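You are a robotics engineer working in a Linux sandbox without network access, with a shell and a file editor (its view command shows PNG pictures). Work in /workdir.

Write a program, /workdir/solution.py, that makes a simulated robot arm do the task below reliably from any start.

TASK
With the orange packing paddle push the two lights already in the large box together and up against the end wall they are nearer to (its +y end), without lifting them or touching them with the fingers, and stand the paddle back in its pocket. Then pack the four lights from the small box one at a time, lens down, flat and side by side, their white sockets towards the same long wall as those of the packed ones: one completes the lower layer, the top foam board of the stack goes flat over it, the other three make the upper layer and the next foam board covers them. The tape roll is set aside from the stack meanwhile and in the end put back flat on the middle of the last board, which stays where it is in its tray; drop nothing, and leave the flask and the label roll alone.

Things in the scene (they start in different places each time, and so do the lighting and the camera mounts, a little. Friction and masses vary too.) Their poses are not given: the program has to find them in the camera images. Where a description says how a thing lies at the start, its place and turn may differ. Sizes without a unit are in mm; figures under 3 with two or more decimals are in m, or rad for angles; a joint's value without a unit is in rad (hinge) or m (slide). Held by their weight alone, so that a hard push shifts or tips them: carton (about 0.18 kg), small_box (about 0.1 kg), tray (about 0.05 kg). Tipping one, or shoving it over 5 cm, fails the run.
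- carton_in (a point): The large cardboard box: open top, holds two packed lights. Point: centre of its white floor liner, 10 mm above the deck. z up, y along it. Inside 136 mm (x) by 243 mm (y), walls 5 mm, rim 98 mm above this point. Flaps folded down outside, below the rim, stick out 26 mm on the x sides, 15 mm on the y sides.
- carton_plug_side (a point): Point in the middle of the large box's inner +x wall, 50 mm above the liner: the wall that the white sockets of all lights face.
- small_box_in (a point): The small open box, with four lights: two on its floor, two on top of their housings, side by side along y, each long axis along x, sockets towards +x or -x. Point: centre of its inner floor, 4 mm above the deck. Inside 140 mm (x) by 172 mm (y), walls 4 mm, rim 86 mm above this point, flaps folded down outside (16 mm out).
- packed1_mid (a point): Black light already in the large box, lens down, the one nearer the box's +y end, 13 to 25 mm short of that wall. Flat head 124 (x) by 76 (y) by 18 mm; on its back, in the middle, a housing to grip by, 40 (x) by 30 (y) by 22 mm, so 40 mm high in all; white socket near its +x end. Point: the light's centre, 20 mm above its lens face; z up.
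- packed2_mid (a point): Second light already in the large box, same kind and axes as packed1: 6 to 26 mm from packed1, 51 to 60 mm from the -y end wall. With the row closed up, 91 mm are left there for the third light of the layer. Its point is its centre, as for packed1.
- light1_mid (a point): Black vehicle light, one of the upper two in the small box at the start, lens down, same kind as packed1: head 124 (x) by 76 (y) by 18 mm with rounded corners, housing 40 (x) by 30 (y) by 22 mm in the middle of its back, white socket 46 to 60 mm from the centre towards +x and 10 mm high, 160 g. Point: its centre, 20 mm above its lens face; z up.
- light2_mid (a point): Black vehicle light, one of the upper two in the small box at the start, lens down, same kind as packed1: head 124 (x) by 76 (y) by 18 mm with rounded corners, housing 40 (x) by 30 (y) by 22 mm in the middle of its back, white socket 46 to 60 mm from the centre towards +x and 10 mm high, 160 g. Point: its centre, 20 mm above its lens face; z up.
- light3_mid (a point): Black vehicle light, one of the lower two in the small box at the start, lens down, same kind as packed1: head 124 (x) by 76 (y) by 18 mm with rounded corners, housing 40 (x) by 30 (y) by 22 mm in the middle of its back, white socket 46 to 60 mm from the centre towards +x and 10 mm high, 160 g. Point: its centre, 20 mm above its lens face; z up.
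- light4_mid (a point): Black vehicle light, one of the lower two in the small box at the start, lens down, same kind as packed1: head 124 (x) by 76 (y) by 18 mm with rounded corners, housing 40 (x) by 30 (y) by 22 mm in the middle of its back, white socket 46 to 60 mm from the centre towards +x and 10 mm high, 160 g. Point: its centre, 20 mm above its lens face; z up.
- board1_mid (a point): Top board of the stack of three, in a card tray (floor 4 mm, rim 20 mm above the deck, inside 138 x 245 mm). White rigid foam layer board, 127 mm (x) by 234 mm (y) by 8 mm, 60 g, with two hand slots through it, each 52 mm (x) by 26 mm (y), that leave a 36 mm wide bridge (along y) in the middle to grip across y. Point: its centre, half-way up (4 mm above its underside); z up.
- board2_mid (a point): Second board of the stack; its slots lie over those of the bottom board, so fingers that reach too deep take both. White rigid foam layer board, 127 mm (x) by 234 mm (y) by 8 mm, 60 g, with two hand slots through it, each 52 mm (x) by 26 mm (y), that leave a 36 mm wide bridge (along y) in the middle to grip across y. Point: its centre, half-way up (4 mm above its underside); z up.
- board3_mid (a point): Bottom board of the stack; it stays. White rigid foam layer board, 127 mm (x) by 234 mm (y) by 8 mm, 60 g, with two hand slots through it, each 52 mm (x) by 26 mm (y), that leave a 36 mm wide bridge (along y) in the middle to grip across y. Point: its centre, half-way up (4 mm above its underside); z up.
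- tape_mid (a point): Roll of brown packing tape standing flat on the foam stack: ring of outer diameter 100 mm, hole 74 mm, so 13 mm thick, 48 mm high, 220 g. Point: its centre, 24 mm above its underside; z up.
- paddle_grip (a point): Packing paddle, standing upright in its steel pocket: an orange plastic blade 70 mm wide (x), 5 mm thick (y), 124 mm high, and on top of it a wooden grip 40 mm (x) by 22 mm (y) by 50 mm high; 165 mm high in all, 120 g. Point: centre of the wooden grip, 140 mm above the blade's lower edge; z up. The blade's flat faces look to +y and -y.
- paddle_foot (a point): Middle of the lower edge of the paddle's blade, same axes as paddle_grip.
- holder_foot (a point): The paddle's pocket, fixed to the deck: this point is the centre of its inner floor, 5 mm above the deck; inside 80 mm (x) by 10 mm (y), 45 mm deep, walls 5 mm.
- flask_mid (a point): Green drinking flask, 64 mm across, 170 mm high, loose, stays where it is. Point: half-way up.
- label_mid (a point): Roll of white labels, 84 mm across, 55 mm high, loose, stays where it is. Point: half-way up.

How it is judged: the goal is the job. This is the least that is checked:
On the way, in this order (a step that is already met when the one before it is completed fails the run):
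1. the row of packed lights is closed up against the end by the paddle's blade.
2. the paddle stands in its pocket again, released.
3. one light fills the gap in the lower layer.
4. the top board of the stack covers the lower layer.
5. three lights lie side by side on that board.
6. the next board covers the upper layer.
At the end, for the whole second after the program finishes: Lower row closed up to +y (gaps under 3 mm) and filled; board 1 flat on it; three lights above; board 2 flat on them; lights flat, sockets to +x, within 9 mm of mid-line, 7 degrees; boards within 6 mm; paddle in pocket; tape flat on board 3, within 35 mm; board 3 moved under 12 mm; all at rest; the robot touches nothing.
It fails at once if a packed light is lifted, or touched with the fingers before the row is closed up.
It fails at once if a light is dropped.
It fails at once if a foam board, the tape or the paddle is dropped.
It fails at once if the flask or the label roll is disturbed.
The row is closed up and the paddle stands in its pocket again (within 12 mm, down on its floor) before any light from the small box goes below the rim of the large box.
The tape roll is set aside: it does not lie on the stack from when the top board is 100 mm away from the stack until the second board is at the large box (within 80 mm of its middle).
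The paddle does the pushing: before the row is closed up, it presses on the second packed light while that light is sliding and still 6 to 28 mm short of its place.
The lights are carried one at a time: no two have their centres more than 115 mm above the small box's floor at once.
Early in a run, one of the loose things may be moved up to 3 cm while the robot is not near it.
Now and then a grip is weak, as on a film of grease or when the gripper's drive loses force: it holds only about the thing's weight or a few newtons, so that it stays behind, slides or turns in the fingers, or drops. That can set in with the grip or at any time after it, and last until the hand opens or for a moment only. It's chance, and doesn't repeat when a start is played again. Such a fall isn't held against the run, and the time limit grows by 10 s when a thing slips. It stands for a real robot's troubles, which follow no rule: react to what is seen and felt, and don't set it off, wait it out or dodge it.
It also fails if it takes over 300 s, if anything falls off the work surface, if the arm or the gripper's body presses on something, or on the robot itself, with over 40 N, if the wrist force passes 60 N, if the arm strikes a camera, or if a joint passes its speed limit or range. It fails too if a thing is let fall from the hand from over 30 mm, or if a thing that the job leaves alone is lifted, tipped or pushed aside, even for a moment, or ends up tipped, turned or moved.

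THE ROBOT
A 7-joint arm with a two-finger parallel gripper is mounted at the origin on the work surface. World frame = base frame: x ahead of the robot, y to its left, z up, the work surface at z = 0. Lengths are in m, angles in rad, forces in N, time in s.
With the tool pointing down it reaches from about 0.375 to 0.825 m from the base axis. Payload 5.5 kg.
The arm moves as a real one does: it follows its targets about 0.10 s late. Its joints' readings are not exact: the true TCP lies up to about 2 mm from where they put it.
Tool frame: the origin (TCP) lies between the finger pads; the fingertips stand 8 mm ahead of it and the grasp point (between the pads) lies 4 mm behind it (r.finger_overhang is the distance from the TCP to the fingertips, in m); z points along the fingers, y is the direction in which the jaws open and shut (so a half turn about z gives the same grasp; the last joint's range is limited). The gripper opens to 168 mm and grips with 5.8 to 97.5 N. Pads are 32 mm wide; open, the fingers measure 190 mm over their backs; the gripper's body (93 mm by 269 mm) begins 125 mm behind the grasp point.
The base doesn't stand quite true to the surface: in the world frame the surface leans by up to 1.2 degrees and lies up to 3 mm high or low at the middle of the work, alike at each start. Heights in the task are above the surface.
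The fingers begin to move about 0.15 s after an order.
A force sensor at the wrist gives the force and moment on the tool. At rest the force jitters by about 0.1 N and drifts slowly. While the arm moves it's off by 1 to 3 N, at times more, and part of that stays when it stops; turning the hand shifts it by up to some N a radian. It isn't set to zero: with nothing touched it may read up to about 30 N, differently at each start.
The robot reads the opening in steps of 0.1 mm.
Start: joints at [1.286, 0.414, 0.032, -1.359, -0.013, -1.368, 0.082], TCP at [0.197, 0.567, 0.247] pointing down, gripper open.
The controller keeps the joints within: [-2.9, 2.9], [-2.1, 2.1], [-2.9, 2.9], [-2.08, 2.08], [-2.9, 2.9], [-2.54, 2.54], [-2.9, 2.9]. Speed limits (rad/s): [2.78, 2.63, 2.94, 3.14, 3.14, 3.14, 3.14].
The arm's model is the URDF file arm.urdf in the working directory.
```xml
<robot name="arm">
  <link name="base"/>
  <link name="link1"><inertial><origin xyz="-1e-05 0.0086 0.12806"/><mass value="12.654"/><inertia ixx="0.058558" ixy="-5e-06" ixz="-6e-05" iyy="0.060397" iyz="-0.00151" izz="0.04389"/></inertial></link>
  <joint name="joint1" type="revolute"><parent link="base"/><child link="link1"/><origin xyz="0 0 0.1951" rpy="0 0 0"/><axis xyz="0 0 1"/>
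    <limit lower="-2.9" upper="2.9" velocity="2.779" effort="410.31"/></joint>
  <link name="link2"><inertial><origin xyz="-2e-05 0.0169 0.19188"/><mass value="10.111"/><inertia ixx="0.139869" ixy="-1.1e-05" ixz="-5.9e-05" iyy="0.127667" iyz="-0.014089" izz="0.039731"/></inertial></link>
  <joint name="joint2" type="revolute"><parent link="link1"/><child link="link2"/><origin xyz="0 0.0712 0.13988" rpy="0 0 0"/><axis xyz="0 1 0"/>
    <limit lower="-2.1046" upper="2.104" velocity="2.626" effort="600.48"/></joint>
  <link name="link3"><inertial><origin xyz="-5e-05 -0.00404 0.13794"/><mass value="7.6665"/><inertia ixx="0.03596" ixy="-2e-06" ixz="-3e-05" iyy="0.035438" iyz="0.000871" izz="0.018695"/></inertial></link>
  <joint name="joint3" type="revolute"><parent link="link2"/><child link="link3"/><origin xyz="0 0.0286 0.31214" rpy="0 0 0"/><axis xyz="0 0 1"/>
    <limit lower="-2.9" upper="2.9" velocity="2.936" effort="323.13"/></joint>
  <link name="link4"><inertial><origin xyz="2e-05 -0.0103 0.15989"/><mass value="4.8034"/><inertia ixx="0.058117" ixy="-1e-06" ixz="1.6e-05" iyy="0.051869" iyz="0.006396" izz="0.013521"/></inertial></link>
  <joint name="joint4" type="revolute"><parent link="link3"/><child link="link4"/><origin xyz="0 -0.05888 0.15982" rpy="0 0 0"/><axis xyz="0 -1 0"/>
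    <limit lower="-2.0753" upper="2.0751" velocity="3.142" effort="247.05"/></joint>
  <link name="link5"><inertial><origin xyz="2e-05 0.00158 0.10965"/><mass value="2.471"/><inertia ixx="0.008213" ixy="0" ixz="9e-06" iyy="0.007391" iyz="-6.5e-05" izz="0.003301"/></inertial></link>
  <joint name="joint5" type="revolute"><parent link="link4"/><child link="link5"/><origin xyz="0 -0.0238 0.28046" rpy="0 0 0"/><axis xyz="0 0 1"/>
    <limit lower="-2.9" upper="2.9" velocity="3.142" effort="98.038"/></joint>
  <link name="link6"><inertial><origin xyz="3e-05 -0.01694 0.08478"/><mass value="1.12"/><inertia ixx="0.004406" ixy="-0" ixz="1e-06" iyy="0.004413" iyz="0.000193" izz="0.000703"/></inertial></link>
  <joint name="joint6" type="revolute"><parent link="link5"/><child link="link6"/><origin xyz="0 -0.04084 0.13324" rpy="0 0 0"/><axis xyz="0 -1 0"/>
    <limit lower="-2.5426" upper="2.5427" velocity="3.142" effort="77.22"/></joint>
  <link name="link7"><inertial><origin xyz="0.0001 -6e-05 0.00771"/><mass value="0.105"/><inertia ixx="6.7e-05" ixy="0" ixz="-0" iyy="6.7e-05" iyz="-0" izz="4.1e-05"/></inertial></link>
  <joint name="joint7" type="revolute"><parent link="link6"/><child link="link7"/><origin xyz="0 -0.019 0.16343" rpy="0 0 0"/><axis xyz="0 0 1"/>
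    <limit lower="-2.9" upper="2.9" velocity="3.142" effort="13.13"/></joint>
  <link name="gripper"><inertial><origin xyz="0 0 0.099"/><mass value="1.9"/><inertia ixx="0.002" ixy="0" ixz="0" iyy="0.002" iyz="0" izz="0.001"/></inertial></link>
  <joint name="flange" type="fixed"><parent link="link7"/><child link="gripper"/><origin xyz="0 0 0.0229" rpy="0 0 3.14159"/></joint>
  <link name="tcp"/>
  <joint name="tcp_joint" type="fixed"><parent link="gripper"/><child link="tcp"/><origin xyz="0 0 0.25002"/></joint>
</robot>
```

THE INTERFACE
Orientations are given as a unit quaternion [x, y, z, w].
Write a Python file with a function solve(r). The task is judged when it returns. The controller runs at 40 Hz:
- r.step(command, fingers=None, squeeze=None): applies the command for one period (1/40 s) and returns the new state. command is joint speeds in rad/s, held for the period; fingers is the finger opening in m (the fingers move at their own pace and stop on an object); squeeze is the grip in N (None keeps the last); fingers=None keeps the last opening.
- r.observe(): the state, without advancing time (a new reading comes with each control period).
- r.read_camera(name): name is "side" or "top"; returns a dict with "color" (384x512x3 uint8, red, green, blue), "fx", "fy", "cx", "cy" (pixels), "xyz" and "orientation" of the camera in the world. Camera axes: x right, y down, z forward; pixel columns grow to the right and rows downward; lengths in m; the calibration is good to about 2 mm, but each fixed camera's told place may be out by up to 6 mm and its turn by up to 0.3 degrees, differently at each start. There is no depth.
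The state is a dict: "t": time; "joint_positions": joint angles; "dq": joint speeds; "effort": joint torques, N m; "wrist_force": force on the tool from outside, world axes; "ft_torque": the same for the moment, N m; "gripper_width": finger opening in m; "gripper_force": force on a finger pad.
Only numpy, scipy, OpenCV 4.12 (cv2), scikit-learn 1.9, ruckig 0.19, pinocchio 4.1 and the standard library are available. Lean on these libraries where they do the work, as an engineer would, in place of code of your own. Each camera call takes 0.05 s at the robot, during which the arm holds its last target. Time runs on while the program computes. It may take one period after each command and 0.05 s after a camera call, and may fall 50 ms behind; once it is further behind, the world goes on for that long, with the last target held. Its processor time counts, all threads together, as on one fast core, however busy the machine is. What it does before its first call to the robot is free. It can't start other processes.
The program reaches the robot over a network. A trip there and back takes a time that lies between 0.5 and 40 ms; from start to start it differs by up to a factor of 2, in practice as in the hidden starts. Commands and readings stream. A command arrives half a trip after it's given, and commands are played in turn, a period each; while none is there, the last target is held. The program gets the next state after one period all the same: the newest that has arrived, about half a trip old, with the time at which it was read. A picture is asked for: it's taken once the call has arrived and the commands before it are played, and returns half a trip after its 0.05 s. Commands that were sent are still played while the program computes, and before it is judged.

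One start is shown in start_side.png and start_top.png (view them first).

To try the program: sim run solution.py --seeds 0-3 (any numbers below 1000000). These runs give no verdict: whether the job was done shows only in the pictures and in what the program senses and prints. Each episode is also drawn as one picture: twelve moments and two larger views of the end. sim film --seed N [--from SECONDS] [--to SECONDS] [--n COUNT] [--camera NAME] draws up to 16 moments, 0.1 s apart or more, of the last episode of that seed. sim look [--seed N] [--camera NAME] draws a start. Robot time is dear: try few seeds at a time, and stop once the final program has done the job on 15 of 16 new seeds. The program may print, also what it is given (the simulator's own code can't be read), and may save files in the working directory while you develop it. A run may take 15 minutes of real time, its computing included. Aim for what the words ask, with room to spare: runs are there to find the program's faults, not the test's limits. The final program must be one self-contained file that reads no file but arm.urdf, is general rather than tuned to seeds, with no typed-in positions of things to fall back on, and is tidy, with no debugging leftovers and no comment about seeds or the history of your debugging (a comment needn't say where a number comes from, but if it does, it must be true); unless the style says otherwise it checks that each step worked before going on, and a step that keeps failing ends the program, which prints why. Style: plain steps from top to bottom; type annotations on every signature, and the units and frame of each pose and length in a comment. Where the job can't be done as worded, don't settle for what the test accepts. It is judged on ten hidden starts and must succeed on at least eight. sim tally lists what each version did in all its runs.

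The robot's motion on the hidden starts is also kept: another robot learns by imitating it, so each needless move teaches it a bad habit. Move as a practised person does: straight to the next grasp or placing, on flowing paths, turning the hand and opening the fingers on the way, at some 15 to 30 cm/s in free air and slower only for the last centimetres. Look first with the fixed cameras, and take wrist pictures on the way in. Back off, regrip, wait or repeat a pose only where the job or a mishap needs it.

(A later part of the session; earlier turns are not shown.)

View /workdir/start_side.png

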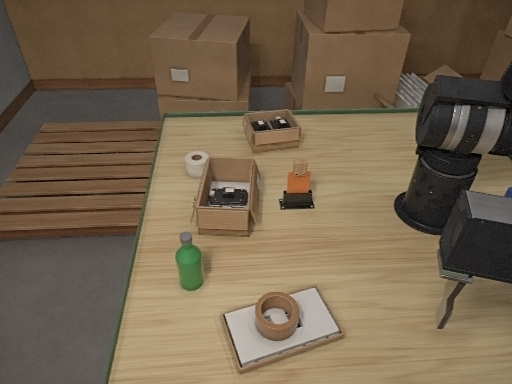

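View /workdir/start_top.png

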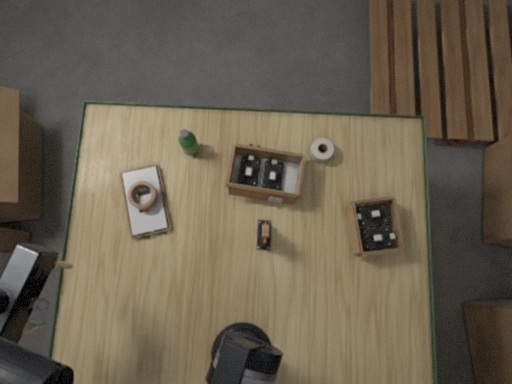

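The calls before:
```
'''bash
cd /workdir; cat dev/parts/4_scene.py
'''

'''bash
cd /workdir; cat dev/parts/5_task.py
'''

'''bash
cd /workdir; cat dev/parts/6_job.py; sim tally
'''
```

```text
# ---------------------------------------------------------------------------------------------
# The scene: where the things are, and the cameras' calibration
# ---------------------------------------------------------------------------------------------

PLAN_CELL = 0.004
PLAN = np.stack(np.mgrid[0.2:0.9:PLAN_CELL, -0.62:0.62:PLAN_CELL], axis=-1)  # x, y of the deck within reach
MOUNT_DOUBT = np.tile([0.003] * 3 + [np.radians(0.15)] * 3, 2)  # of the cameras' told places and turns
FIT_DOUBT = {"top": 0.15, "side": 0.25}  # pixels, from what the models leave out


@dataclass
class Sighting:
    """A point seen by both cameras, or a known point seen by one, for the calibration."""
    pixels: dict[str, Array]
    point: Array
    covariance: Array  # of x, y in the deck frame


def plan_of(view: View, z: float) -> Array:
    """The picture as it would look from straight above, for things at height z."""
    pixels = view.camera.project(np.dstack([PLAN, np.full(PLAN.shape[:2], z)]))
    return cv2.remap(view.image * view.clear[..., None], pixels.astype(np.float32), None, cv2.INTER_LINEAR)


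def peaks(score: Array, count: int = 1, spacing: int = 14) -> list[tuple[int, int]]:
    """The cells of the highest separate peaks of a score over the plan."""
    found, score = [], score.astype(np.float32)
    for _ in range(count):
        column, row = cv2.minMaxLoc(score)[3]
        found.append((row, column))
        cv2.circle(score, (column, row), spacing, -10.0, -1)
    return found


def light_poses(top: View, z: float, count: int) -> list[Array]:
    """Rough poses of what may be lights, a white label in black surroundings, the best match first."""
    plan = plan_of(top, z + LIGHT_HEIGHT)
    ring = (np.abs(np.hypot(*np.mgrid[-7:8, -7:8]) - 6.25) < 0.75).astype(np.uint8)
    score = cv2.blur(plan[..., 2], (3, 3)) - cv2.dilate(cv2.blur(plan[..., 0], (2, 2)), ring)
    trials = [Thing("light", LIGHT, np.r_[PLAN[cell], z, 0.0]) for cell in peaks(score, count, 8)]
    for trial in trials:
        trial.match = snap(top, [trial], [trial], 0.008, turns(2 * np.pi, 12), rim=False)
    LOG("spots", np.round([t.match for t in trials], 2))
    return [t.pose for t in sorted(trials, key=lambda t: -t.match)]


def at_height(view: View, pose: Array, top: float, z: float) -> Array:
    """The pose at height z of a thing, `top` high, whose top shows where it does at the given pose."""
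    pixel = view.camera.project(pose[:3] + (0.0, 0.0, top))
    return np.r_[view.camera.point(pixel, z + top)[:2], z, pose[3]]


def board_poses(top: View, z: float, allowed: Array) -> list[Array]:
    """Rough poses of the three largest board-shaped white patches in the allowed cells of the plan."""
    plan = plan_of(top, z + BOARD_HEIGHT)
    white = ((plan[..., 2] > 0.88 * plan[..., 0]) & (plan[..., 2] > 0.7) & allowed).astype(np.uint8)
    yaws, cells = turns(np.pi, 30), np.dstack(np.mgrid[-34:35, -34:35]) * PLAN_CELL
    kernels = [Thing("board", BOARD, np.array([0, 0, 0, yaw])).distance(cells) == 0 for yaw in yaws]
    covered = np.array([cv2.filter2D(white, cv2.CV_32F, k / k.sum(), borderType=cv2.BORDER_CONSTANT) for k in kernels])
    return [np.r_[PLAN[cell], z, yaws[np.argmax(covered[:, *cell])]] for cell in peaks(covered.max(axis=0), 3, 25)]


def tape_poses(top: View, z: float, allowed: Array) -> list[Array]:
    """Rough poses of the three clearest brown rings in the allowed cells of the plan."""
    plan = plan_of(top, z + TAPE_HEIGHT)
    radius = np.hypot(*np.mgrid[-16:17, -16:17]) * PLAN_CELL
    ring, beside = np.abs(radius - 0.0435) < 0.005, np.abs(np.abs(radius - 0.0435) - 0.016) < 0.005
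    brown = np.minimum((plan[..., 0] - plan[..., 1]) / (plan[..., 0] + 0.1), 0.2)
    score = cv2.filter2D(brown, -1, ring / ring.sum() - 0.5 * beside / beside.sum())
    return [np.r_[PLAN[cell], z, 0.0] for cell in peaks(np.where(allowed, score, -1.0), 3)]


def least_match(thing: Thing) -> float:
    """The correlation below which a thing is taken not to be there. The tape is faint on the wood."""
    return 0.25 if thing.shape is TAPE else 0.45


def turns(period: float, count: int) -> Array:
    return np.arange(count) * period / count


def middle_of(thing: Thing) -> Array:
    """The point at the height of most of a thing's visible edges."""
    return thing.pose[:3] + (0.0, 0.0, 0.0 if thing.shape is HAND_BODY else 0.7 * thing.shape.size[2])


def with_doubt(view: View, thing: Thing, covariance: Array) -> Array:
    """A fit's covariance of x, y and yaw, widened by the errors that more pixels don't average out."""
    middle = middle_of(thing)
    spread = (view.camera.point(view.camera.project(middle) + FIT_DOUBT[view.name] * np.eye(2), middle[2]) - middle)[:, :2]
    total = covariance.copy()
    total[:2, :2] += spread.T @ spread
    total[2, 2] += (spread ** 2).sum() / 2 / thing.shape.size[:2].max() ** 2
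    return total


class Scene:
    """The things on the deck, the latest pictures, and what is known of the cameras' errors."""

    def __init__(self, arm: Arm) -> None:
        self.arm = arm
        self.things: list[Thing] = []
        self.held: Thing | None = None
        self.told: dict[str, Camera] = {}
        self.errors = {"top": np.zeros(6), "side": np.zeros(6)}
        self.sightings: list[Sighting] = []
        self.views: dict[str, View] = {}
        self.clear_of_links: dict[str, Array] = {}
        self.body = np.zeros(4)  # the pose of the hand's body in the latest pictures
        self.fresh: set[Thing] = set()  # located in the latest pictures

    def add(self, name: str, shape: Shape, pose: ArrayLike, holder: Thing | None = None) -> Thing:
        self.things.append(Thing(name, shape, np.array(pose, float), holder))
        return self.things[-1]

    def standing(self) -> list[Thing]:
        return [t for t in self.things if t is not self.held]

    def contents(self, holder: Thing) -> list[Thing]:
        return [t for t in self.standing() if t.holder is holder]

    def look(self) -> None:
        """Take both pictures, with the arm at rest, and mask the robot out of them."""
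        arm = self.arm
        pictures = {name: arm.robot.read_camera(name) for name in self.errors}
        tips, frame = arm.measured(), arm.fingertips(np.array(arm.state["joint_positions"]))
        self.fresh.clear()
        self.body = np.r_[frame.act(np.array([0.0, 0.0, BODY_CENTRE])), tips[3]]
        span = max(arm.state["gripper_width"], arm.opening) + 0.045
        blocks = [np.vstack([np.c_[outline(x, y), np.full(4, z)] for z in heights]) @ turn(tips[3]).T + tips[:3]
                  for x, y, heights in ((0.07, 0.275, (BODY_UNDERSIDE, 0.26)), (0.04, span, (0.0, 0.15)),
                                        (0.13, 0.03, (0.14, 0.19)))]
        blocks += [corners_of(self.held)] if self.held else []
        for name, picture in pictures.items():
            self.told[name] = Camera(
                np.array([picture["fx"], picture["fy"]]), np.array([picture["cx"], picture["cy"]]),
                DECK.rotation.T @ Rotation.from_quat(picture["orientation"]).as_matrix(),
                DECK.actInv(np.array(picture["xyz"], float)))
            camera = self.told[name].corrected(self.errors[name])
            image = picture["color"].astype(np.float32)
            self.clear_of_links[name] = blank_out(np.ones(image.shape[:2], np.float32), camera, arm.links())
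            clear = cv2.erode(blank_out(self.clear_of_links[name].copy(), camera, blocks), np.ones((3, 3)))
            column, row = camera.project(np.insert(PLAN[35:150:6, 30:-30:8].reshape(-1, 2), 2, 0.0, axis=1)).T
            deck = np.clip(row, 0, clear.shape[0] - 1).astype(int), np.clip(column, 0, clear.shape[1] - 1).astype(int)
            brightness = np.median(image[deck][clear[deck] > 0].mean(axis=1))
            self.views[name] = View(name, camera, image / np.float32(brightness), clear)

    def calibrate(self, cameras: Sequence[str] = ("top", "side")) -> None:
        """Sight the hand in the latest pictures, and solve for the camera errors from all sightings."""
        for name, view in ((name, self.views[name]) for name in cameras):
            hand = Thing("hand", HAND_BODY, self.body.copy())
            scene, view = [*self.standing(), hand], View(name, view.camera, view.image, self.clear_of_links[name])
            share = shares_seen(view, scene, [[hand]])[0]
            if share < 0.2:
                continue
            window = window_round(view, [hand], 4) or (0, 0, 1, 1)
            behind = (draw(view.camera, scene, window, 1).faces == 0) & (cut(view.clear, window) > 0)
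            view.backdrop = np.median(cut(view.image, window)[behind], axis=0) if behind.any() else WOOD
            m = 0
            if sum(list(s.pixels) == [name] for s in self.sightings) < 3:
                m = snap(view, scene, [hand], 0.01)
            covariance = with_doubt(view, hand, refine(view, scene, [hand], 6)[0])
            LOG("hand", name, ((hand.pose - self.body) * (1e3, 1e3, 0, 57.3)).round(1), (np.sqrt(np.diag(covariance)) * (1e3, 1e3, 57.3)).round(1), round(share, 2), round(m, 2))
            if abs(hand.pose[3] - self.body[3]) < 0.04:
                pixel = view.camera.project(hand.pose[:3])
                self.sightings.append(Sighting({name: pixel}, self.body[:3], covariance[:2, :2]))
        points = np.array([s.point for s in self.sightings])
        weights = np.linalg.inv(np.linalg.cholesky([s.covariance for s in self.sightings]))
        pixels = {n: np.array([s.pixels.get(n, c.centre) for s in self.sightings]) for n, c in self.told.items()}
        signs = {n: np.array([[(n in s.pixels) * sign] for s in self.sightings]) for n, sign in (("top", 1), ("side", -1))}

        def misfit(scaled: Array) -> Array:
            errors = dict(zip(self.errors, (scaled * MOUNT_DOUBT).reshape(2, 6)))
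            gaps = sum(signs[n] * (c.corrected(errors[n]).point(pixels[n], points[:, 2]) - points)
                       for n, c in self.told.items())
            return np.r_[np.einsum("nij,nj->ni", weights, gaps[:, :2]).ravel(), scaled]

        first = least_squares(misfit, np.concatenate(list(self.errors.values())) / MOUNT_DOUBT,
                              loss="soft_l1", f_scale=1.5, max_nfev=10, ftol=1e-3)
        best = least_squares(misfit, first.x, loss="cauchy", f_scale=2.5, max_nfev=10, ftol=1e-3)
        self.errors = dict(zip(self.errors, (best.x * MOUNT_DOUBT).reshape(2, 6)))
        before = self.views["top"].camera
        for name, view in self.views.items():
            view.camera = self.told[name].corrected(self.errors[name])
        for thing in self.standing():
            middle = middle_of(thing)
            thing.pose[:2] = self.views["top"].camera.point(before.project(middle), middle[2])[:2]
        LOG("calib", (np.concatenate(list(self.errors.values())) * np.tile([1e3] * 3 + [57.3] * 3, 2)).round(2), (middle - self.views["top"].camera.point(before.project(middle), middle[2]))[:2].round(4) * 1e3)

    def showing(self, holder: Thing) -> list[Thing]:
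        """The contents of a holder that are not covered by a light or a board."""
        inside = self.contents(holder)
        return [t for t in inside if not any(
            u.shape is not TAPE and u.pose[2] > t.top - 0.004 and u.distance(t.pose) == 0 for u in inside)]

    def refresh(self, thing: Thing) -> None:
        """Locate a thing, with its holder and all that shows in it, unless that is done already."""
        base = thing.holder or thing
        if base not in self.fresh:
            self.fresh.add(base)
            self.locate(base, self.showing(base))

    def locate(self, base: Thing, loose: Sequence[Thing], pair: bool = False) -> None:
        """Find a thing again in the latest pictures, with its contents, of which some may lie anew.

        With `pair`, the cameras may disagree, and what each saw is kept for the calibration.
        """
        scene, group, movers = self.standing(), [base] + self.contents(base), [base, *loose]
        shares = {n: shares_seen(v, scene, [group] + [[t] for t in loose]) for n, v in self.views.items()}
        names = sorted((n for n in shares if shares[n][0] > 0.35), key=lambda n: -min(shares[n][0], 1.0) - 0.3 * (n == "top"))
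        for thing in movers:
            thing.match = np.nan
        if not names:
            LOG("hidden", base.name)
            return
        if not pair:
            self.follow_jumps(group, movers, shares, names)
        riders = {t: relative(t.pose, base.pose) for t in group if t not in movers}
        fits: dict[Thing, dict[str, tuple[Array, Array, Array]]] = {t: {} for t in movers}
        for name in names:
            view = self.views[name]
            if pair and name != names[0]:
                snap(view, scene, group, 0.02)
            seen = [t for t, share in zip(movers, shares[name]) if share > 0.3]
            for thing, covariance in zip(seen, refine(view, scene, seen)):
                fits[thing][name] = thing.pose.copy(), with_doubt(view, thing, covariance), middle_of(thing)
        for thing, fit in fits.items():
            if not fit:
                continue
            (thing.pose, covariance, middle), *others = fit.values()
            for pose, other_covariance, _ in others:
                gap, total = (pose - thing.pose)[[0, 1, 3]], covariance + other_covariance
                LOG("  pair", thing.name, names, (gap * (1e3, 1e3, 57.3)).round(1), (np.sqrt(np.diag(covariance)) * (1e3, 1e3, 57.3)).round(1), (np.sqrt(np.diag(other_covariance)) * (1e3, 1e3, 57.3)).round(1))
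                if pair and thing.shape not in (TRAY, PADDLE):
                    pixels = {n: self.views[n].camera.project(f[2]) for n, f in fit.items()}
                    self.sightings.append(Sighting(pixels, middle, total[:2, :2]))
                elif not pair and gap[:2] @ np.linalg.solve(total[:2, :2], gap[:2]) < 5.0 ** 2:
                    thing.pose = thing.pose + np.insert(covariance @ np.linalg.solve(total, gap), 2, 0.0)
        for thing, offset in riders.items():
            thing.pose = shifted(base.pose, *offset)
        LOG("locate", base.name, {n: np.round(s, 2).tolist() for n, s in shares.items()}, round(base.match, 2), (base.pose * (1e3, 1e3, 1e3, 57.3)).round(1), [(t.name, round(t.match, 2), (relative(t.pose, base.pose) * (1e3, 1e3, 1e3, 57.3)).round(1).tolist()) for t in loose])

    def follow_jumps(self, group: list[Thing], movers: list[Thing], shares: dict[str, list[float]],
                     names: list[str]) -> None:
        """Bring a holder and its loose contents to within a pixel or so, had they been moved."""
        scene, base, before = self.standing(), group[0], group[0].pose
        base.match = snap(self.views[names[0]], scene, group, 0.04)
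        if apart(base.pose, before) > 0.008:
            LOG("JUMP", base.name, ((base.pose - before) * 1e3).round(1))
            base.match = snap(self.views[names[0]], scene, group, 0.01, np.linspace(-0.24, 0.24, 9))
        for index, thing in enumerate(movers[1:], 1):
            views = [v for n, v in self.views.items() if n in names and shares[n][index] > 0.5]
            if not views:
                continue
            if thing.guessed:  # a light that has come to show: which end is its socket?
                ways = [Thing(thing.name, LIGHT, shifted(thing.pose, yaw=yaw), base) for yaw in (0.0, np.pi)]
                others = [t for t in scene if t is not thing]
                matches = [sum(snap(v, [*others, way], [way], 0.012, rim=False) for v in views[::-1]) for way in ways]
                LOG("way", [v.name for v in views], np.round(matches, 2))
                thing.pose, thing.guessed = ways[np.argmax(matches)].pose, False
            before = thing.pose
            thing.match = snap(views[0], scene, [thing], 0.035 if thing.shape is TAPE else 0.012,
                               rim=thing.shape is not LIGHT)
            if apart(thing.pose, before) > 0.008:
                LOG("JUMP", thing.name, ((thing.pose - before) * 1e3).round(1))


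def blank_out(mask: Array, camera: Camera, solids: Iterator[Array] | Sequence[Array]) -> Array:
    """Zero a mask behind convex solids, each given by deck-frame points."""
    for points in solids:
        cv2.fillConvexPoly(mask, cv2.convexHull(camera.project(points).round().astype(np.int32)), 0.0)
    return mask
```

```text
# ---------------------------------------------------------------------------------------------
# Searching for things: all of them at the start, and one that has fallen
# ---------------------------------------------------------------------------------------------

@dataclass
class Kit:
    carton: Thing
    packed: list[Thing]  # the one nearer the carton's +y end first
    small_box: Thing
    tray: Thing
    boards: list[Thing]  # from the top down
    tape: Thing
    pocket: Thing
    paddle: Thing
    flask: Thing
    label_roll: Thing
    inland: Array  # x, y of spots on the deck, well away from its edge


def expect(match: float, least: float, name: str) -> None:
    LOG("expect", name, round(match, 2))
    if not match >= least:
        raise Failure(f"cannot find the {name} in the pictures")


def find_boxes(scene: Scene) -> tuple[Thing, Thing]:
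    """Find the two pairs of lights that show, and the box round each pair."""
    top = scene.views["top"]

    def side_by_side(first: Array, second: Array, z: float) -> list[Array]:
        """Two lights' poses at height z, turned so that the first lies to the +y side."""
        labels = [at_height(top, shifted(p, x=LABEL_OFFSET), LIGHT_HEIGHT, z) for p in (first, second)]
        yaw = np.arctan2(*(labels[0] - labels[1])[1::-1]) - np.pi / 2
        return [shifted(np.r_[label[:3], yaw], x=-LABEL_OFFSET) for label in labels]

    def carton_round(first: Array, second: Array) -> list[Thing]:
        poses = side_by_side(first, second, CARTON_FLOOR)
        carton = Thing("carton", CARTON, shifted(poses[1], y=0.028, z=-CARTON_FLOOR))
        return [carton] + [Thing("packed light", LIGHT, pose, carton) for pose in poses]

    def small_box_round(first: Array, second: Array) -> list[Thing]:
        poses = side_by_side(first, second, BOX_FLOOR + LIGHT_HEIGHT)
        box = Thing("small box", SMALL_BOX, np.mean(poses, axis=0) * (1, 1, 0, 1))
        group = [box] + [Thing("light", LIGHT, pose, box) for pose in poses]
        for light in group[1:]:
            snap(top, group, [light], 0.010, (0.0, np.pi), rim=False)
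        return group + [Thing("light", LIGHT, shifted(t.pose, z=-LIGHT_HEIGHT), box, guessed=True) for t in group[1:]]

    pairs = sorted(combinations(light_poses(top, 0.025, 6)[:4], 2), key=lambda pair: apart(*pair))[:2]
    cartons = [carton_round(*pair[::order]) for pair in pairs for order in (1, -1)]
    matches = [snap(top, group, group, 0.004) for group in cartons]
    LOG("boxes", np.round(matches, 2))
    expect(max(matches), 0.5, "carton")
    with_carton = cartons[np.argmax(matches)]
    with_box = small_box_round(*pairs[1 - np.argmax(matches) // 2])
    expect(snap(top, with_box, with_box, 0.004), 0.5, "small box")
    scene.things += with_carton + with_box
    return with_carton[0], with_box[0]


def find_stack(scene: Scene) -> tuple[Thing, list[Thing], Thing]:
    """Find the large white patch of the top board, with the tray under it and the tape on it."""
    top, z = scene.views["top"], TRAY_FLOOR + 2 * BOARD_HEIGHT
    outside_boxes = np.min([t.distance(PLAN) for t in scene.things], axis=0) > 0
    pose = board_poses(top, z, outside_boxes)[0]
    tray = scene.add("tray", TRAY, shifted(pose, z=-z))
    boards = [scene.add("board", BOARD, shifted(pose, z=-level * BOARD_HEIGHT), tray) for level in range(3)]
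    tape = scene.add("tape", TAPE, tape_poses(top, boards[0].top, tray.distance(PLAN) == 0)[0], tray)
    expect(snap(top, scene.things, [tray, tape, *boards], 0.008, np.linspace(-0.06, 0.06, 5)), 0.5, "stack of boards")
    return tray, boards, tape


def inland_spots(top: View) -> Array:
    """A grid of x, y within reach, at least 0.11 inside the edge of the wood-coloured deck."""
    cell = 0.01
    grid = np.dstack(np.mgrid[0.0:0.9:cell, -0.75:0.75:cell])
    pixels = top.camera.project(np.insert(grid, 2, 0.0, axis=2)).astype(np.float32)
    red, _, blue = cv2.split(cv2.remap(cv2.blur(top.image, (3, 3)), pixels, None, cv2.INTER_LINEAR))
    wood = cv2.morphologyEx(((blue < 0.85 * red) & (red > 0.7)).astype(np.uint8), cv2.MORPH_OPEN, np.ones((7, 7)))
    edge = max(cv2.findContours(wood, cv2.RETR_EXTERNAL, cv2.CHAIN_APPROX_SIMPLE)[0], key=cv2.contourArea)
    deck = np.pad(cv2.fillConvexPoly(np.zeros_like(wood), cv2.convexHull(edge), 1), 1)
    inland = cv2.distanceTransform(deck, cv2.DIST_L2, 5)[1:-1, 1:-1] * cell > 0.11
    return grid[inland & (np.abs(np.linalg.norm(grid, axis=2) - 0.61) < 0.155)]


def survey(scene: Scene) -> Kit:
    """Find all things in the first pictures, and calibrate the cameras against each other."""
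    scene.look()
    top, side = scene.views["top"], scene.views["side"]
    carton, small_box = find_boxes(scene)
    tray, boards, tape = find_stack(scene)

    plan = plan_of(side, 0.09)
    orange = cv2.blur((plan[..., 0] - plan[..., 1]) / (plan[..., 0] + 0.1), (15, 11))
    pocket = scene.add("pocket", POCKET, np.r_[PLAN[peaks(orange)[0]], 0.0, 0.0])
    paddle = scene.add("paddle", PADDLE, shifted(pocket.pose, z=POCKET_FLOOR), pocket)
    expect(snap(top, scene.things, [pocket, paddle], 0.04, turns(np.pi, 15)), 0.5, "paddle")

    plan = plan_of(top, 0.06)
    green = cv2.blur(plan[..., 1] - plan[..., 0], (9, 9))
    flask = scene.add("flask", FLASK, np.r_[PLAN[peaks(green)[0]], 0.0, 0.0])
    expect(snap(top, scene.things, [flask], 0.04), 0.4, "flask")

    label_roll = Thing("label roll", LABEL_ROLL, carton.pose.copy())
    expect(snap(top, [label_roll], [label_roll], 0.6), 0.6, "label roll")
    scene.things.append(label_roll)

    for holder in (carton, small_box, tray, pocket):
        scene.locate(holder, scene.showing(holder), pair=True)
    scene.calibrate(["side"])  # the top camera sees the hand against the clutter beside the deck
    return Kit(carton, scene.contents(carton), small_box, tray, boards, tape, pocket, paddle, flask, label_roll,
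               inland_spots(top))


def find_fallen(scene: Scene, thing: Thing, guesses: Sequence[Array]) -> bool:
    """Find a light, a board or the tape wherever it has come to lie, and return whether it lies flat.

    Of the guessed poses and of those that the top picture suggests, it takes the one that explains
    most of what the other things leave unexplained. Its height is chosen in the same way.
    """
    top, height, rim = scene.views["top"], thing.shape.size[2], thing.shape is not LIGHT
    others = [t for t in scene.things if t is not thing]

    def trial_at(pose: Array, z: float) -> tuple[Thing, list[float]]:
        """The thing at height z, and the heights at which it could lie flat at that place."""
        trial = Thing(thing.name, thing.shape, at_height(top, pose, height, z))
        below = [t for t in others if t.distance(trial.pose) == 0]
        trial.holder = next((t for t in below if t.shape in FLOORS), None)
        ground = FLOORS[trial.holder.shape] if trial.holder else 0.0
        return trial, [ground] + [t.top for t in below if t.shape not in FLOORS]

    def merit(trial: Thing) -> float:
        return sum(explained(view, others, trial) for view in scene.views.values())

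    if thing.shape is LIGHT:
        suggested = light_poses(top, 0.03, 9)[:6]
    else:
        suggested = (board_poses if thing.shape is BOARD else tape_poses)(top, 0.03, np.ones(PLAN.shape[:2], bool))
    trials = []
    for pose in [*guesses, *suggested]:
        trial = trial_at(pose, max(trial_at(pose, pose[2])[1]))[0]
        ways = np.add.outer((0.0,) if rim else (0.0, np.pi), np.linspace(-0.2, 0.2, 5)).ravel()
        trial.match = snap(top, [*others, trial], [trial], 0.012, ways, rim)
        LOG("trial", (trial.pose * (1e3, 1e3, 1e3, 57.3)).round(), round(trial.match, 2), round(merit(trial)))
        trials += [trial] * (trial.match > least_match(thing))
    if not trials:
        raise Failure(f"cannot find the {thing.name} after it slipped")
    found = max(trials, key=merit)
    refine(top, [*others, found], [found])

    levels = trial_at(found.pose, found.pose[2])[1]
    flat = trial_at(found.pose, max(levels))[0]
    raised = max((trial_at(found.pose, z)[0] for z in np.arange(levels[0], 0.125, 0.005)), key=merit)
    LOG("height", levels, round(merit(flat)), raised.pose[2], round(merit(raised)), [round(merit(trial_at(found.pose, z)[0])) for z in np.arange(levels[0], 0.125, 0.005)])
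    lies_flat = merit(raised) - merit(flat) < 0.05 * abs(merit(raised)) + 10 or abs(raised.pose[2] - flat.pose[2]) < 0.003
    found = flat if lies_flat else raised
    thing.pose, thing.holder, thing.match = found.pose, found.holder, snap(top, [*others, found], [found], 0.0, rim=rim)
    refine(top, scene.things, [thing])
    LOG("found", (thing.pose * (1e3, 1e3, 1e3, 57.3)).round(1), thing.match, lies_flat)
    return lies_flat
```

```text
# ---------------------------------------------------------------------------------------------
# Handling
# ---------------------------------------------------------------------------------------------

@dataclass(frozen=True)
class Grip:
    width: float  # of the part between the pads
    play: float  # left on each side by the open fingers
    height: float  # of the fingertips above the thing's underside
    squeeze: float  # low enough for the thing to slide before the wrist is overloaded
    sink_speed: float
    symmetry: float  # the turn after which the thing lies the same


GRIPS = {LIGHT: Grip(0.030, 0.009, 0.0225, 16.0, 0.13, 2 * np.pi),
         BOARD: Grip(0.036, 0.0075, 0.002, 16.0, 0.08, np.pi),
         TAPE: Grip(0.100, 0.012, 0.018, 16.0, 0.13, np.pi),
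         PADDLE: Grip(0.022, 0.016, 0.118, 20.0, 0.12, np.pi)}
BODY_BERTH = 0.06  # kept between the hand's body and the middle of the flask or the paddle
TRIES = 5


@dataclass
class Place:
    """Where a thing is to go."""
    holder: Thing | None
    offset: ArrayLike  # the pose in the holder's frame, or in the deck frame if there is no holder
    aside: float = 0.0  # it comes down this far towards -y of its place, and moves over when low
    slack: float = 0.006  # how far off it may lie

    @property
    def pose(self) -> Array:
        """In the deck frame."""
        return shifted(self.holder.pose if self.holder else np.zeros(4), *self.offset)

    def holds(self, thing: Thing) -> bool:
        """Whether the thing was last seen lying here."""
        *gap, yaw = relative(thing.pose, self.pose)
        square = thing.shape is TAPE or abs(wrap(yaw, GRIPS[thing.shape].symmetry)) < np.radians(5)
        return bool(square and np.abs(gap).max() < self.slack and not thing.match < least_match(thing))


class Packer:
    """Picks things up, carries them and puts them down."""

    def __init__(self, robot: Any) -> None:
        self.arm = Arm(robot)
        self.scene = Scene(self.arm)
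        self.kit = survey(self.scene)
        self.in_hand = np.zeros(4)  # the held thing's pose in the hand's frame
        self.unchecked: tuple[Thing, Place] | None = None  # put down, but not yet seen from afar

    # --- Paths and poses ---

    def travel(self, goal: Array, creep: float = 0.008, last: float = 0.0) -> Array:
        """A path for the hand to a pose, over everything on the way."""
        held = self.scene.held
        radius = np.hypot(*held.shape.size[:2]) if held else 0.08
        hang = -self.in_hand[2] if held else 0.0

        def floor(poses: Array) -> Array:
            tops = [np.where(t.distance(poses) < radius + 0.015, t.top, 0.0) for t in self.scene.standing()]
            tall = [np.where(t.distance(poses) < 0.16, t.top - BODY_UNDERSIDE, 0.0) for t in self.scene.standing()]
            folded = np.sqrt(np.maximum(0.465 ** 2 - (poses[:, :2] ** 2).sum(axis=1), 0.0)) - 0.1  # elbow's limit
            return np.max([np.max(tops, axis=0) + HEADROOM + hang, np.max(tall, axis=0) + HEADROOM, folded], axis=0)

        return arch(self.arm.pose, goal, floor, GRIPS[held.shape].sink_speed if held else 0.16, creep, last)

    @staticmethod
    def turned(pose: Array, period: float) -> list[Array]:
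        """The hand's pose turned by all whole periods that leave the last joint within its range."""
        options = [shifted(pose, yaw=k * period) for k in range(-4, 5)]
        return [p for p in options if abs(p[3] - np.arctan2(pose[1], pose[0])) < 2.7]

    def hand_for(self, pose: Array) -> Array:
        """The hand's pose that gives the held thing a pose, with the least turn."""
        hand = shifted(pose, *relative(np.zeros(4), self.in_hand))
        options = self.turned(hand, GRIPS[self.scene.held.shape].symmetry)
        if not options:
            raise Mishap("the wrist cannot turn that far")
        return min(options, key=lambda p: abs(p[3] - self.arm.pose[3]))

    def grasp_pose(self, thing: Thing, place: Place) -> Array:
        """The hand's pose for the grasp that needs the least turning, there and on to the place."""
        grip = GRIPS[thing.shape]
        if thing.shape is TAPE:
            thing.pose[3] = place.pose[3]
        options = [(pick, put) for pick in self.turned(shifted(thing.pose, z=grip.height), np.pi)
                   for put in self.turned(shifted(place.pose, z=grip.height, yaw=pick[3] - thing.pose[3]), grip.symmetry)]
        pick, put = min(options, key=lambda o: abs(o[0][3] - self.arm.pose[3]) + abs(o[1][3] - o[0][3]) + 0.2 * abs(o[1][3]))
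        rise = 0.0  # grip higher up if the hand's body would come down on the flask or the paddle
        for hand in (pick, put):
            for tall in (self.kit.flask, self.kit.paddle):
                if thing.shape in (LIGHT, TAPE) and Thing("hand", HAND_BODY, hand).distance(tall.pose) < BODY_BERTH:
                    rise = max(rise, tall.top + 0.003 - BODY_UNDERSIDE - hand[2])
        if rise: LOG("rise", rise)
        return shifted(pick, z=rise)

    def free_place(self, thing: Thing, yaw: float) -> Place:
        """The nearest bare spot on the deck that has room for a thing and for the hand."""
        kit, spots = self.kit, self.kit.inland
        others = [t for t in self.scene.things if t is not thing]
        reach = np.maximum(thing.shape.size[:2], (0.0, GRIPS[thing.shape].width / 2 + 0.03)) + 0.02
        free = np.min([t.distance(spots) for t in others], axis=0) > reach.min()
        for corner in outline(*(2 * (reach - reach.min() / 2))) @ turn(yaw)[:2, :2].T:
            free &= np.min([t.distance(spots + corner) for t in others], axis=0) > reach.min() / 2
        body = Thing("hand", HAND_BODY, np.array([0.0, 0.0, 0.0, yaw]))
        for tall in (kit.flask, kit.paddle):
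            free &= body.distance(tall.pose[:2] - spots) > BODY_BERTH + 0.01
        if not free.any():
            raise Failure(f"there is no room to put the {thing.name} aside")
        way = np.linalg.norm(spots - thing.pose[:2], axis=1) + 0.3 * np.linalg.norm(spots - kit.carton.pose[:2], axis=1)
        return Place(None, np.r_[spots[free][np.argmin(way[free])], 0.0, yaw], slack=0.03)

    # --- The parts of a move ---

    def reach_for(self, thing: Thing, place: Place) -> None:
        """Bring the open fingers round a thing."""
        grip = GRIPS[thing.shape]
        self.arm.settle_fingers()
        self.arm.follow(self.travel(self.grasp_pose(thing, place)), opening=grip.width + 2 * grip.play)

    def close_on(self, thing: Thing, meanwhile: Callable[[], None] = lambda: None) -> None:
        """Close the fingers on a thing and check the grip. `meanwhile` is done as they close."""
        arm, grip = self.arm, GRIPS[thing.shape]
        arm.opening, arm.squeeze = grip.width - 0.015, grip.squeeze
        arm.wait(0.2)
        meanwhile()
        for _ in range(TRIES):
            arm.settle_fingers()
            width, force = arm.state["gripper_width"], arm.state["gripper_force"]
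            LOG("grip", thing.name, round(width * 1e3, 1), round(force, 1), (relative(thing.pose, arm.measured()) * (1e3, 1e3, 1e3, 57.3)).round(1), arm.force_change(20).round(1))
            if abs(width - grip.width) > 0.004:
                raise Slip(f"the fingers closed to {width * 1000:.0f} mm")
            arm.wait(PERIOD)
            if max(force, arm.state["gripper_force"]) > 0.6 * grip.squeeze:
                x, _, z, yaw = relative(thing.pose, arm.pose)
                self.in_hand = np.array([x, 0.0, z, np.pi * round(yaw / np.pi)])
                self.scene.held, arm.grip_width, arm.weakened = thing, width, False
                return
            print(f"{thing.name}: the grip is weak")
            self.open_fingers(thing, 0.004)
            arm.settle_fingers()
            arm.opening = grip.width - 0.015
            arm.wait(0.2)
        raise Failure("the gripper has no force")

    def open_fingers(self, thing: Thing, play: float) -> None:
        self.arm.opening, self.arm.grip_width = GRIPS[thing.shape].width + 2 * play, None
        self.arm.wait(0.15)

    def regrip(self, z: float) -> None:
        """Take a new grip on the held thing, which stands on something at height z."""
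        thing = self.scene.held
        thing.pose = shifted(self.arm.pose, *self.in_hand)
        thing.pose[2] = z
        self.open_fingers(thing, 0.004)
        self.arm.settle_fingers()
        height = z + GRIPS[thing.shape].height
        if self.arm.pose[2] > height + 0.002 and thing.shape is PADDLE:
            self.arm.follow(self.arm.pose + stroke(np.array([0, 0, height - self.arm.pose[2], 0]), CREEP_SPEED))
        self.close_on(thing)

    def carry(self, route: Callable[[], Array]) -> None:
        """Carry the held thing along a path. If the grip fails as it lifts, set it back and grip anew."""
        arm, start = self.arm, self.arm.pose
        for _ in range(TRIES):
            try:
                return arm.follow(route())
            except WeakGrip as mishap:
                print(f"{self.scene.held.name}: {mishap}")
                arm.follow(arm.pose + stroke(start - arm.pose, 0.06))
                self.regrip(start[2] + self.in_hand[2])
        raise Failure("the gripper keeps losing its force")

    def put_down(self, place: Place, doubt: float = 0.0007) -> bool:
        """Carry the held thing to a place, feel it land, and let go; return whether it landed.

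        `doubt` is how much lower in the fingers the thing may hang than it is thought to.
        """
        arm, thing = self.arm, self.scene.held

        def route() -> Array:
            aside = shifted(place.pose, y=place.aside) - place.pose
            path = self.travel(self.hand_for(shifted(place.pose, z=doubt)) - aside, 0.012, TOUCH_SPEED)
            over = stroke(aside, CREEP_SPEED)
            return overlay(path, over, len(path) - len(over) - 2)

        try:
            self.carry(route)
            landed = arm.touch_down(2 * doubt + 0.003)
        except Bump:
            landed = self.has_landed(place.pose, 0.002 + place.aside)
            if not landed:
                raise
        thing.pose, thing.holder = shifted(arm.measured(), *self.in_hand), place.holder
        height, thing.pose[2] = thing.pose[2] - place.pose[2], place.pose[2]
        LOG("land", thing.name, landed, round(height * 1e3, 1), (relative(thing.pose, place.pose) * (1e3, 1e3, 1e3, 57.3)).round(1), arm.force_change(20).round(1), arm.weakened)
        self.open_fingers(thing, 0.0065)
        self.scene.look()
        self.scene.held = None
        return landed

    def has_landed(self, pose: Array, slack: float) -> bool:
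        """Whether the held thing, having met something, can be standing at a pose, had it slid down."""
        thing = self.scene.held
        slide = thing.shape.size[2] + self.in_hand[2] - 0.004
        now = shifted(self.arm.pose, *self.in_hand)
        return apart(now, pose) < slack and now[2] - pose[2] < slide

    # --- Mishaps ---

    def stand_back(self, spot: Array) -> None:
        """Swing the empty hand to the side, so that both cameras see a spot, and look."""
        arm, heading = self.arm, np.arctan2(spot[1], spot[0])
        heading += -0.7 if heading > -0.45 else 0.75
        yaw = np.clip(arm.pose[3], heading - 2.0, heading + 2.0)
        arm.follow(self.travel(np.array([0.52 * np.cos(heading), 0.52 * np.sin(heading), 0.23, yaw])))
        arm.wait(0.2)
        self.scene.look()

    def sort_out(self, thing: Thing, guesses: Sequence[Array]) -> None:
        """After a mishap: free the hand, find the thing, and lay it flat on the deck if it is askew."""
        arm, scene = self.arm, self.scene
        for _ in range(TRIES):
            if scene.held and arm.grip_width is not None:
                thing.pose = shifted(arm.pose, *self.in_hand)
                aside = self.free_place(thing, thing.pose[3])
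                self.put_down(aside, doubt=0.025)
                guesses = [aside.pose]
            scene.held, spot = thing, arm.pose
            self.in_hand = np.zeros(4)
            if arm.opening < arm.state["gripper_width"] + 0.001:
                self.open_fingers(thing, 0.0065)
            arm.settle_fingers()
            scene.held, scene.things = None, [t for t in scene.things if t is not thing]
            self.stand_back(spot)
            for holder in (self.kit.carton, self.kit.small_box, self.kit.tray):
                scene.locate(holder, [])
            scene.things.append(thing)
            if find_fallen(scene, thing, guesses):
                scene.fresh.add(thing.holder or thing)
                return
            print(f"{thing.name}: it does not lie flat")
            self.feel_for(thing)
        raise Failure(f"cannot get the {thing.name} to lie flat")

    def feel_for(self, thing: Thing) -> None:
        """Grip a thing that lies askew, feeling the way down."""
        arm, grip = self.arm, GRIPS[thing.shape]
        hand = min(self.turned(shifted(thing.pose, z=grip.height), np.pi), key=lambda p: abs(p[3] - arm.pose[3]))
        above = max(thing.top + 0.02, thing.holder.top + 0.003 if thing.holder else 0.0)
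        arm.follow(self.travel(np.r_[hand[:2], above, hand[3]]), opening=grip.width + 2 * grip.play + 0.006 * (thing.shape is not BOARD))
        arm.wait(0.3)
        if arm.touch_down(above - hand[2] + 0.01):
            arm.follow(arm.pose + vertical(profile(0.0015, CREEP_SPEED)))
        self.close_on(thing)
        self.in_hand[2] = -grip.height

    # --- A whole move ---

    def look_ahead(self, place: Place) -> None:
        """With the hand at a thing, sight the hand, the place, and what was put down last."""
        self.scene.look()
        self.scene.calibrate()
        if self.unchecked:
            self.scene.refresh(self.unchecked[0])
        if place.holder:
            self.scene.refresh(place.holder)

    def transfer(self, thing: Thing, place: Place, doubtful: bool = False) -> None:
        """Move a light, a board or the tape to a place, and see to it that it lies there."""
        source = thing.pose.copy()
        for _ in range(TRIES):
            try:
                if doubtful:
                    self.sort_out(thing, [source, place.pose])
                    if place.holds(thing):
                        return
                doubtful = True
                self.scene.refresh(thing)
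                if thing.guessed or thing.match < least_match(thing):
                    self.stand_back(thing.pose)
                    self.scene.refresh(thing)
                source = thing.pose.copy()
                self.reach_for(thing, place)
                self.close_on(thing, lambda: self.look_ahead(place))
                if self.mend_last():
                    doubtful = False
                elif self.put_down(place):
                    self.unchecked = thing, place
                    return
                else:
                    print(f"{thing.name}: it did not land as it should")
            except Mishap as mishap:
                print(f"{thing.name}: {mishap}")
        raise Failure(f"cannot get the {thing.name} to its place")

    def mend_last(self) -> bool:
        """If what was put down last is seen to lie wrong, let go, put it right, and return True."""
        last, self.unchecked = self.unchecked, None
        if last is None or last[0] is self.scene.held or last[1].holds(last[0]):
            return False
        print(f"{last[0].name}: it does not lie where it was put")
        if self.scene.held:
            self.open_fingers(self.scene.held, 0.0065)
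            self.scene.held = None
        self.transfer(*last, doubtful=True)
        return True


# ---------------------------------------------------------------------------------------------
# The job
# ---------------------------------------------------------------------------------------------

ROW_END = CARTON_LENGTH / 2 - 2 * LIGHT_WIDTH  # y in the carton at which the closed-up row ends
SEAM = 0.0015  # left between a light and its neighbour


def row_gap(kit: Kit) -> float:
    """How far the second packed light was last seen to lie short of its place."""
    return ROW_END + LIGHT_WIDTH / 2 - relative(kit.packed[1].pose, kit.carton.pose)[1]


def take_paddle(packer: Packer) -> None:
    """Grip the paddle. Its pocket is fixed and narrow, so sight the hand there before closing."""
    arm, scene, kit = packer.arm, packer.scene, packer.kit
    along = np.clip(relative(kit.paddle.pose, kit.pocket.pose)[0], -0.005, 0.005)
    place = Place(kit.carton, np.zeros(4))
    kit.paddle.pose = shifted(kit.pocket.pose, x=along, z=POCKET_FLOOR)
    packer.reach_for(kit.paddle, place)
    arm.wait(0.15)
    scene.look()
    scene.calibrate()
    kit.paddle.pose = shifted(kit.pocket.pose, x=along, z=POCKET_FLOOR)
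    correction = packer.grasp_pose(kit.paddle, place) - arm.pose
    LOG("correct", (correction * 1e3).round(1))
    if np.linalg.norm(correction[:2]) > 0.0008:
        arm.follow(arm.pose + stroke(correction, CREEP_SPEED))
    packer.close_on(kit.paddle, lambda: scene.refresh(kit.carton))


def push_row(packer: Packer) -> None:
    """Put the blade down behind the second light and push until the carton just begins to give."""
    arm, scene, kit = packer.arm, packer.scene, packer.kit
    carton, behind = kit.carton, ROW_END - row_gap(kit) - 0.016

    def blade_at(y: float, above_floor: float = 0.004) -> Array:
        """The paddle's pose in the deck frame when its +y face is at y in the carton."""
        return shifted(carton.pose, y=y - BLADE_THICKNESS / 2, z=CARTON_FLOOR + above_floor)

    def renew_grip() -> None:
        print("paddle: it may have slid in the fingers")
        packer.regrip(CARTON_FLOOR)
        arm.follow(arm.pose + vertical(profile(0.004, CREEP_SPEED)))

    try:
        packer.carry(lambda: packer.travel(packer.hand_for(blade_at(behind))))
    except Bump:
        if not packer.has_landed(blade_at(behind, 0.0), 0.003):
            raise
        renew_grip()
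    for _ in range(TRIES):
        if arm.weakened:
            arm.touch_down(0.005)
            renew_grip()
        arm.follow(arm.pose + stroke(packer.hand_for(blade_at(ROW_END + 0.003)) - arm.pose, 0.04))
        arm.wait(0.15)
        scene.look()
        for light, middle in zip(kit.packed, (1.5, 0.5)):
            x = relative(light.pose, carton.pose)[0]
            light.pose = shifted(carton.pose, x, ROW_END + middle * LIGHT_WIDTH, CARTON_FLOOR)
        scene.calibrate()
        scene.refresh(carton)
        arm.follow(arm.pose + stroke(shifted(carton.pose, y=-0.004) - carton.pose, 0.04))
        if row_gap(kit) < 0.002 and not arm.weakened:
            return
    raise Failure("the row does not close up")


def return_paddle(packer: Packer) -> None:
    """Stand the paddle in its pocket. If the blade meets the rim, try a little to either side."""
    for x, y in ((0, 0), (0, 0.0025), (0, -0.0025), (0.006, 0), (-0.006, 0), (0.012, 0), (-0.012, 0)):
        try:
            packer.put_down(Place(packer.kit.pocket, (x, y, POCKET_FLOOR, 0.0)))
            return
        except Bump as mishap:
            print(f"paddle: {mishap}")
            packer.in_hand[2] = POCKET_RIM - packer.arm.pose[2]
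    raise Failure("the paddle does not go into its pocket")


def close_row(packer: Packer) -> None:
    """Close up the row with the paddle and stand the paddle back."""
    arm, scene, kit = packer.arm, packer.scene, packer.kit
    for _ in range(TRIES):
        try:
            if not scene.held:
                take_paddle(packer)
            push_row(packer)
            return_paddle(packer)
        except Bump as mishap:
            print(f"paddle: {mishap}")
            arm.follow(arm.pose + vertical(profile(0.02, 0.1)))
            scene.look()
        except Slip as mishap:
            print(f"paddle: {mishap}")
            packer.open_fingers(kit.paddle, GRIPS[PADDLE].play)
            scene.held, kit.paddle.pose = None, shifted(kit.pocket.pose, z=POCKET_FLOOR)
            packer.stand_back(arm.pose)
            scene.refresh(kit.pocket)
            if max(explained(v, [t for t in scene.things if t is not kit.paddle], kit.paddle) for v in scene.views.values()) < 30:
                raise Failure("the paddle has fallen") from mishap
        scene.refresh(kit.carton)
        if not scene.held and row_gap(kit) < 0.0025:
            return
    raise Failure("cannot close up the row")


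def pack_light(packer: Packer, z: float, limit: float) -> float:
    """Pack the next light at height z in the carton, up against y = limit; return the next limit."""
    scene, kit = packer.scene, packer.kit
    light = max(scene.contents(kit.small_box), key=lambda t: t.pose[2] - 0.01 * apart(t.pose, kit.carton.pose))
    spare = limit + CARTON_LENGTH / 2 - LIGHT_WIDTH
    packer.transfer(light, Place(kit.carton, (0.0, limit - SEAM - LIGHT_WIDTH / 2, z, 0.0), min(spare / 2 - SEAM, 0.006)))
    return limit - SEAM - LIGHT_WIDTH


def do_job(packer: Packer) -> None:
    arm, scene, kit = packer.arm, packer.scene, packer.kit
    first_board = CARTON_FLOOR + LIGHT_HEIGHT  # heights of the layers' undersides above the deck
    upper_layer = first_board + BOARD_HEIGHT
    second_board = upper_layer + LIGHT_HEIGHT

    close_row(packer)
    scene.refresh(kit.flask)
    pack_light(packer, CARTON_FLOOR, ROW_END)

    for thing in (kit.tray, kit.flask, kit.label_roll):
        scene.refresh(thing)
    packer.transfer(kit.tape, packer.free_place(kit.tape, kit.tray.pose[3]))
    packer.transfer(kit.boards[0], Place(kit.carton, (0.0, 0.0, first_board, 0.0)))

    limit = CARTON_LENGTH / 2
    for _ in range(3):
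        limit = pack_light(packer, upper_layer, limit)
    packer.transfer(kit.boards[1], Place(kit.carton, (0.0, 0.0, second_board, 0.0)))

    x, y, z, _ = relative(kit.boards[2].pose, kit.tray.pose)
    packer.transfer(kit.tape, Place(kit.tray, (x, y, z + BOARD_HEIGHT, 0.0), slack=0.015))
    arm.settle_fingers()
    arm.follow(arm.pose + vertical(profile(0.12, LIFT_SPEED)))
    arm.wait(0.15)
    scene.look()
    scene.refresh(kit.tape)
    packer.mend_last()


def solve(r: Any) -> None:
    cv2.setNumThreads(1)
    try:
        do_job(Packer(r))
        print("Done: the carton is packed.")
    except (Failure, Mishap) as reason:
        print(f"Stopped: {reason}")
version 1, dev/cap.py: 2 runs, on seeds 0-1; peak wrist force 0 N, highest fall 0 mm, largest shift of a thing to be left alone 0 mm
version 2, dev/cap.py: 24 runs, on seeds 0-23; peak wrist force 0 N, highest fall 0 mm, largest shift of a thing to be left alone 0 mm
version 3, dev/probe1.py: 1 runs, on seeds 0; peak wrist force 62 N, highest fall 0 mm, largest shift of a thing to be left alone 3 mm
version 4, dev/probe1.py: 1 runs, on seeds 0; peak wrist force 26 N, highest fall 0 mm, largest shift of a thing to be left alone 4 mm
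version 5, dev/probe2.py: 5 runs, on seeds 1-5; peak wrist force 21 N, highest fall 0 mm, largest shift of a thing to be left alone 4 mm
version 6, dev/wrap.py: 5 runs, on seeds 0-3; peak wrist force 27 N, highest fall 0 mm, largest shift of a thing to be left alone 6 mm
The program as it stands hasn't run.
```

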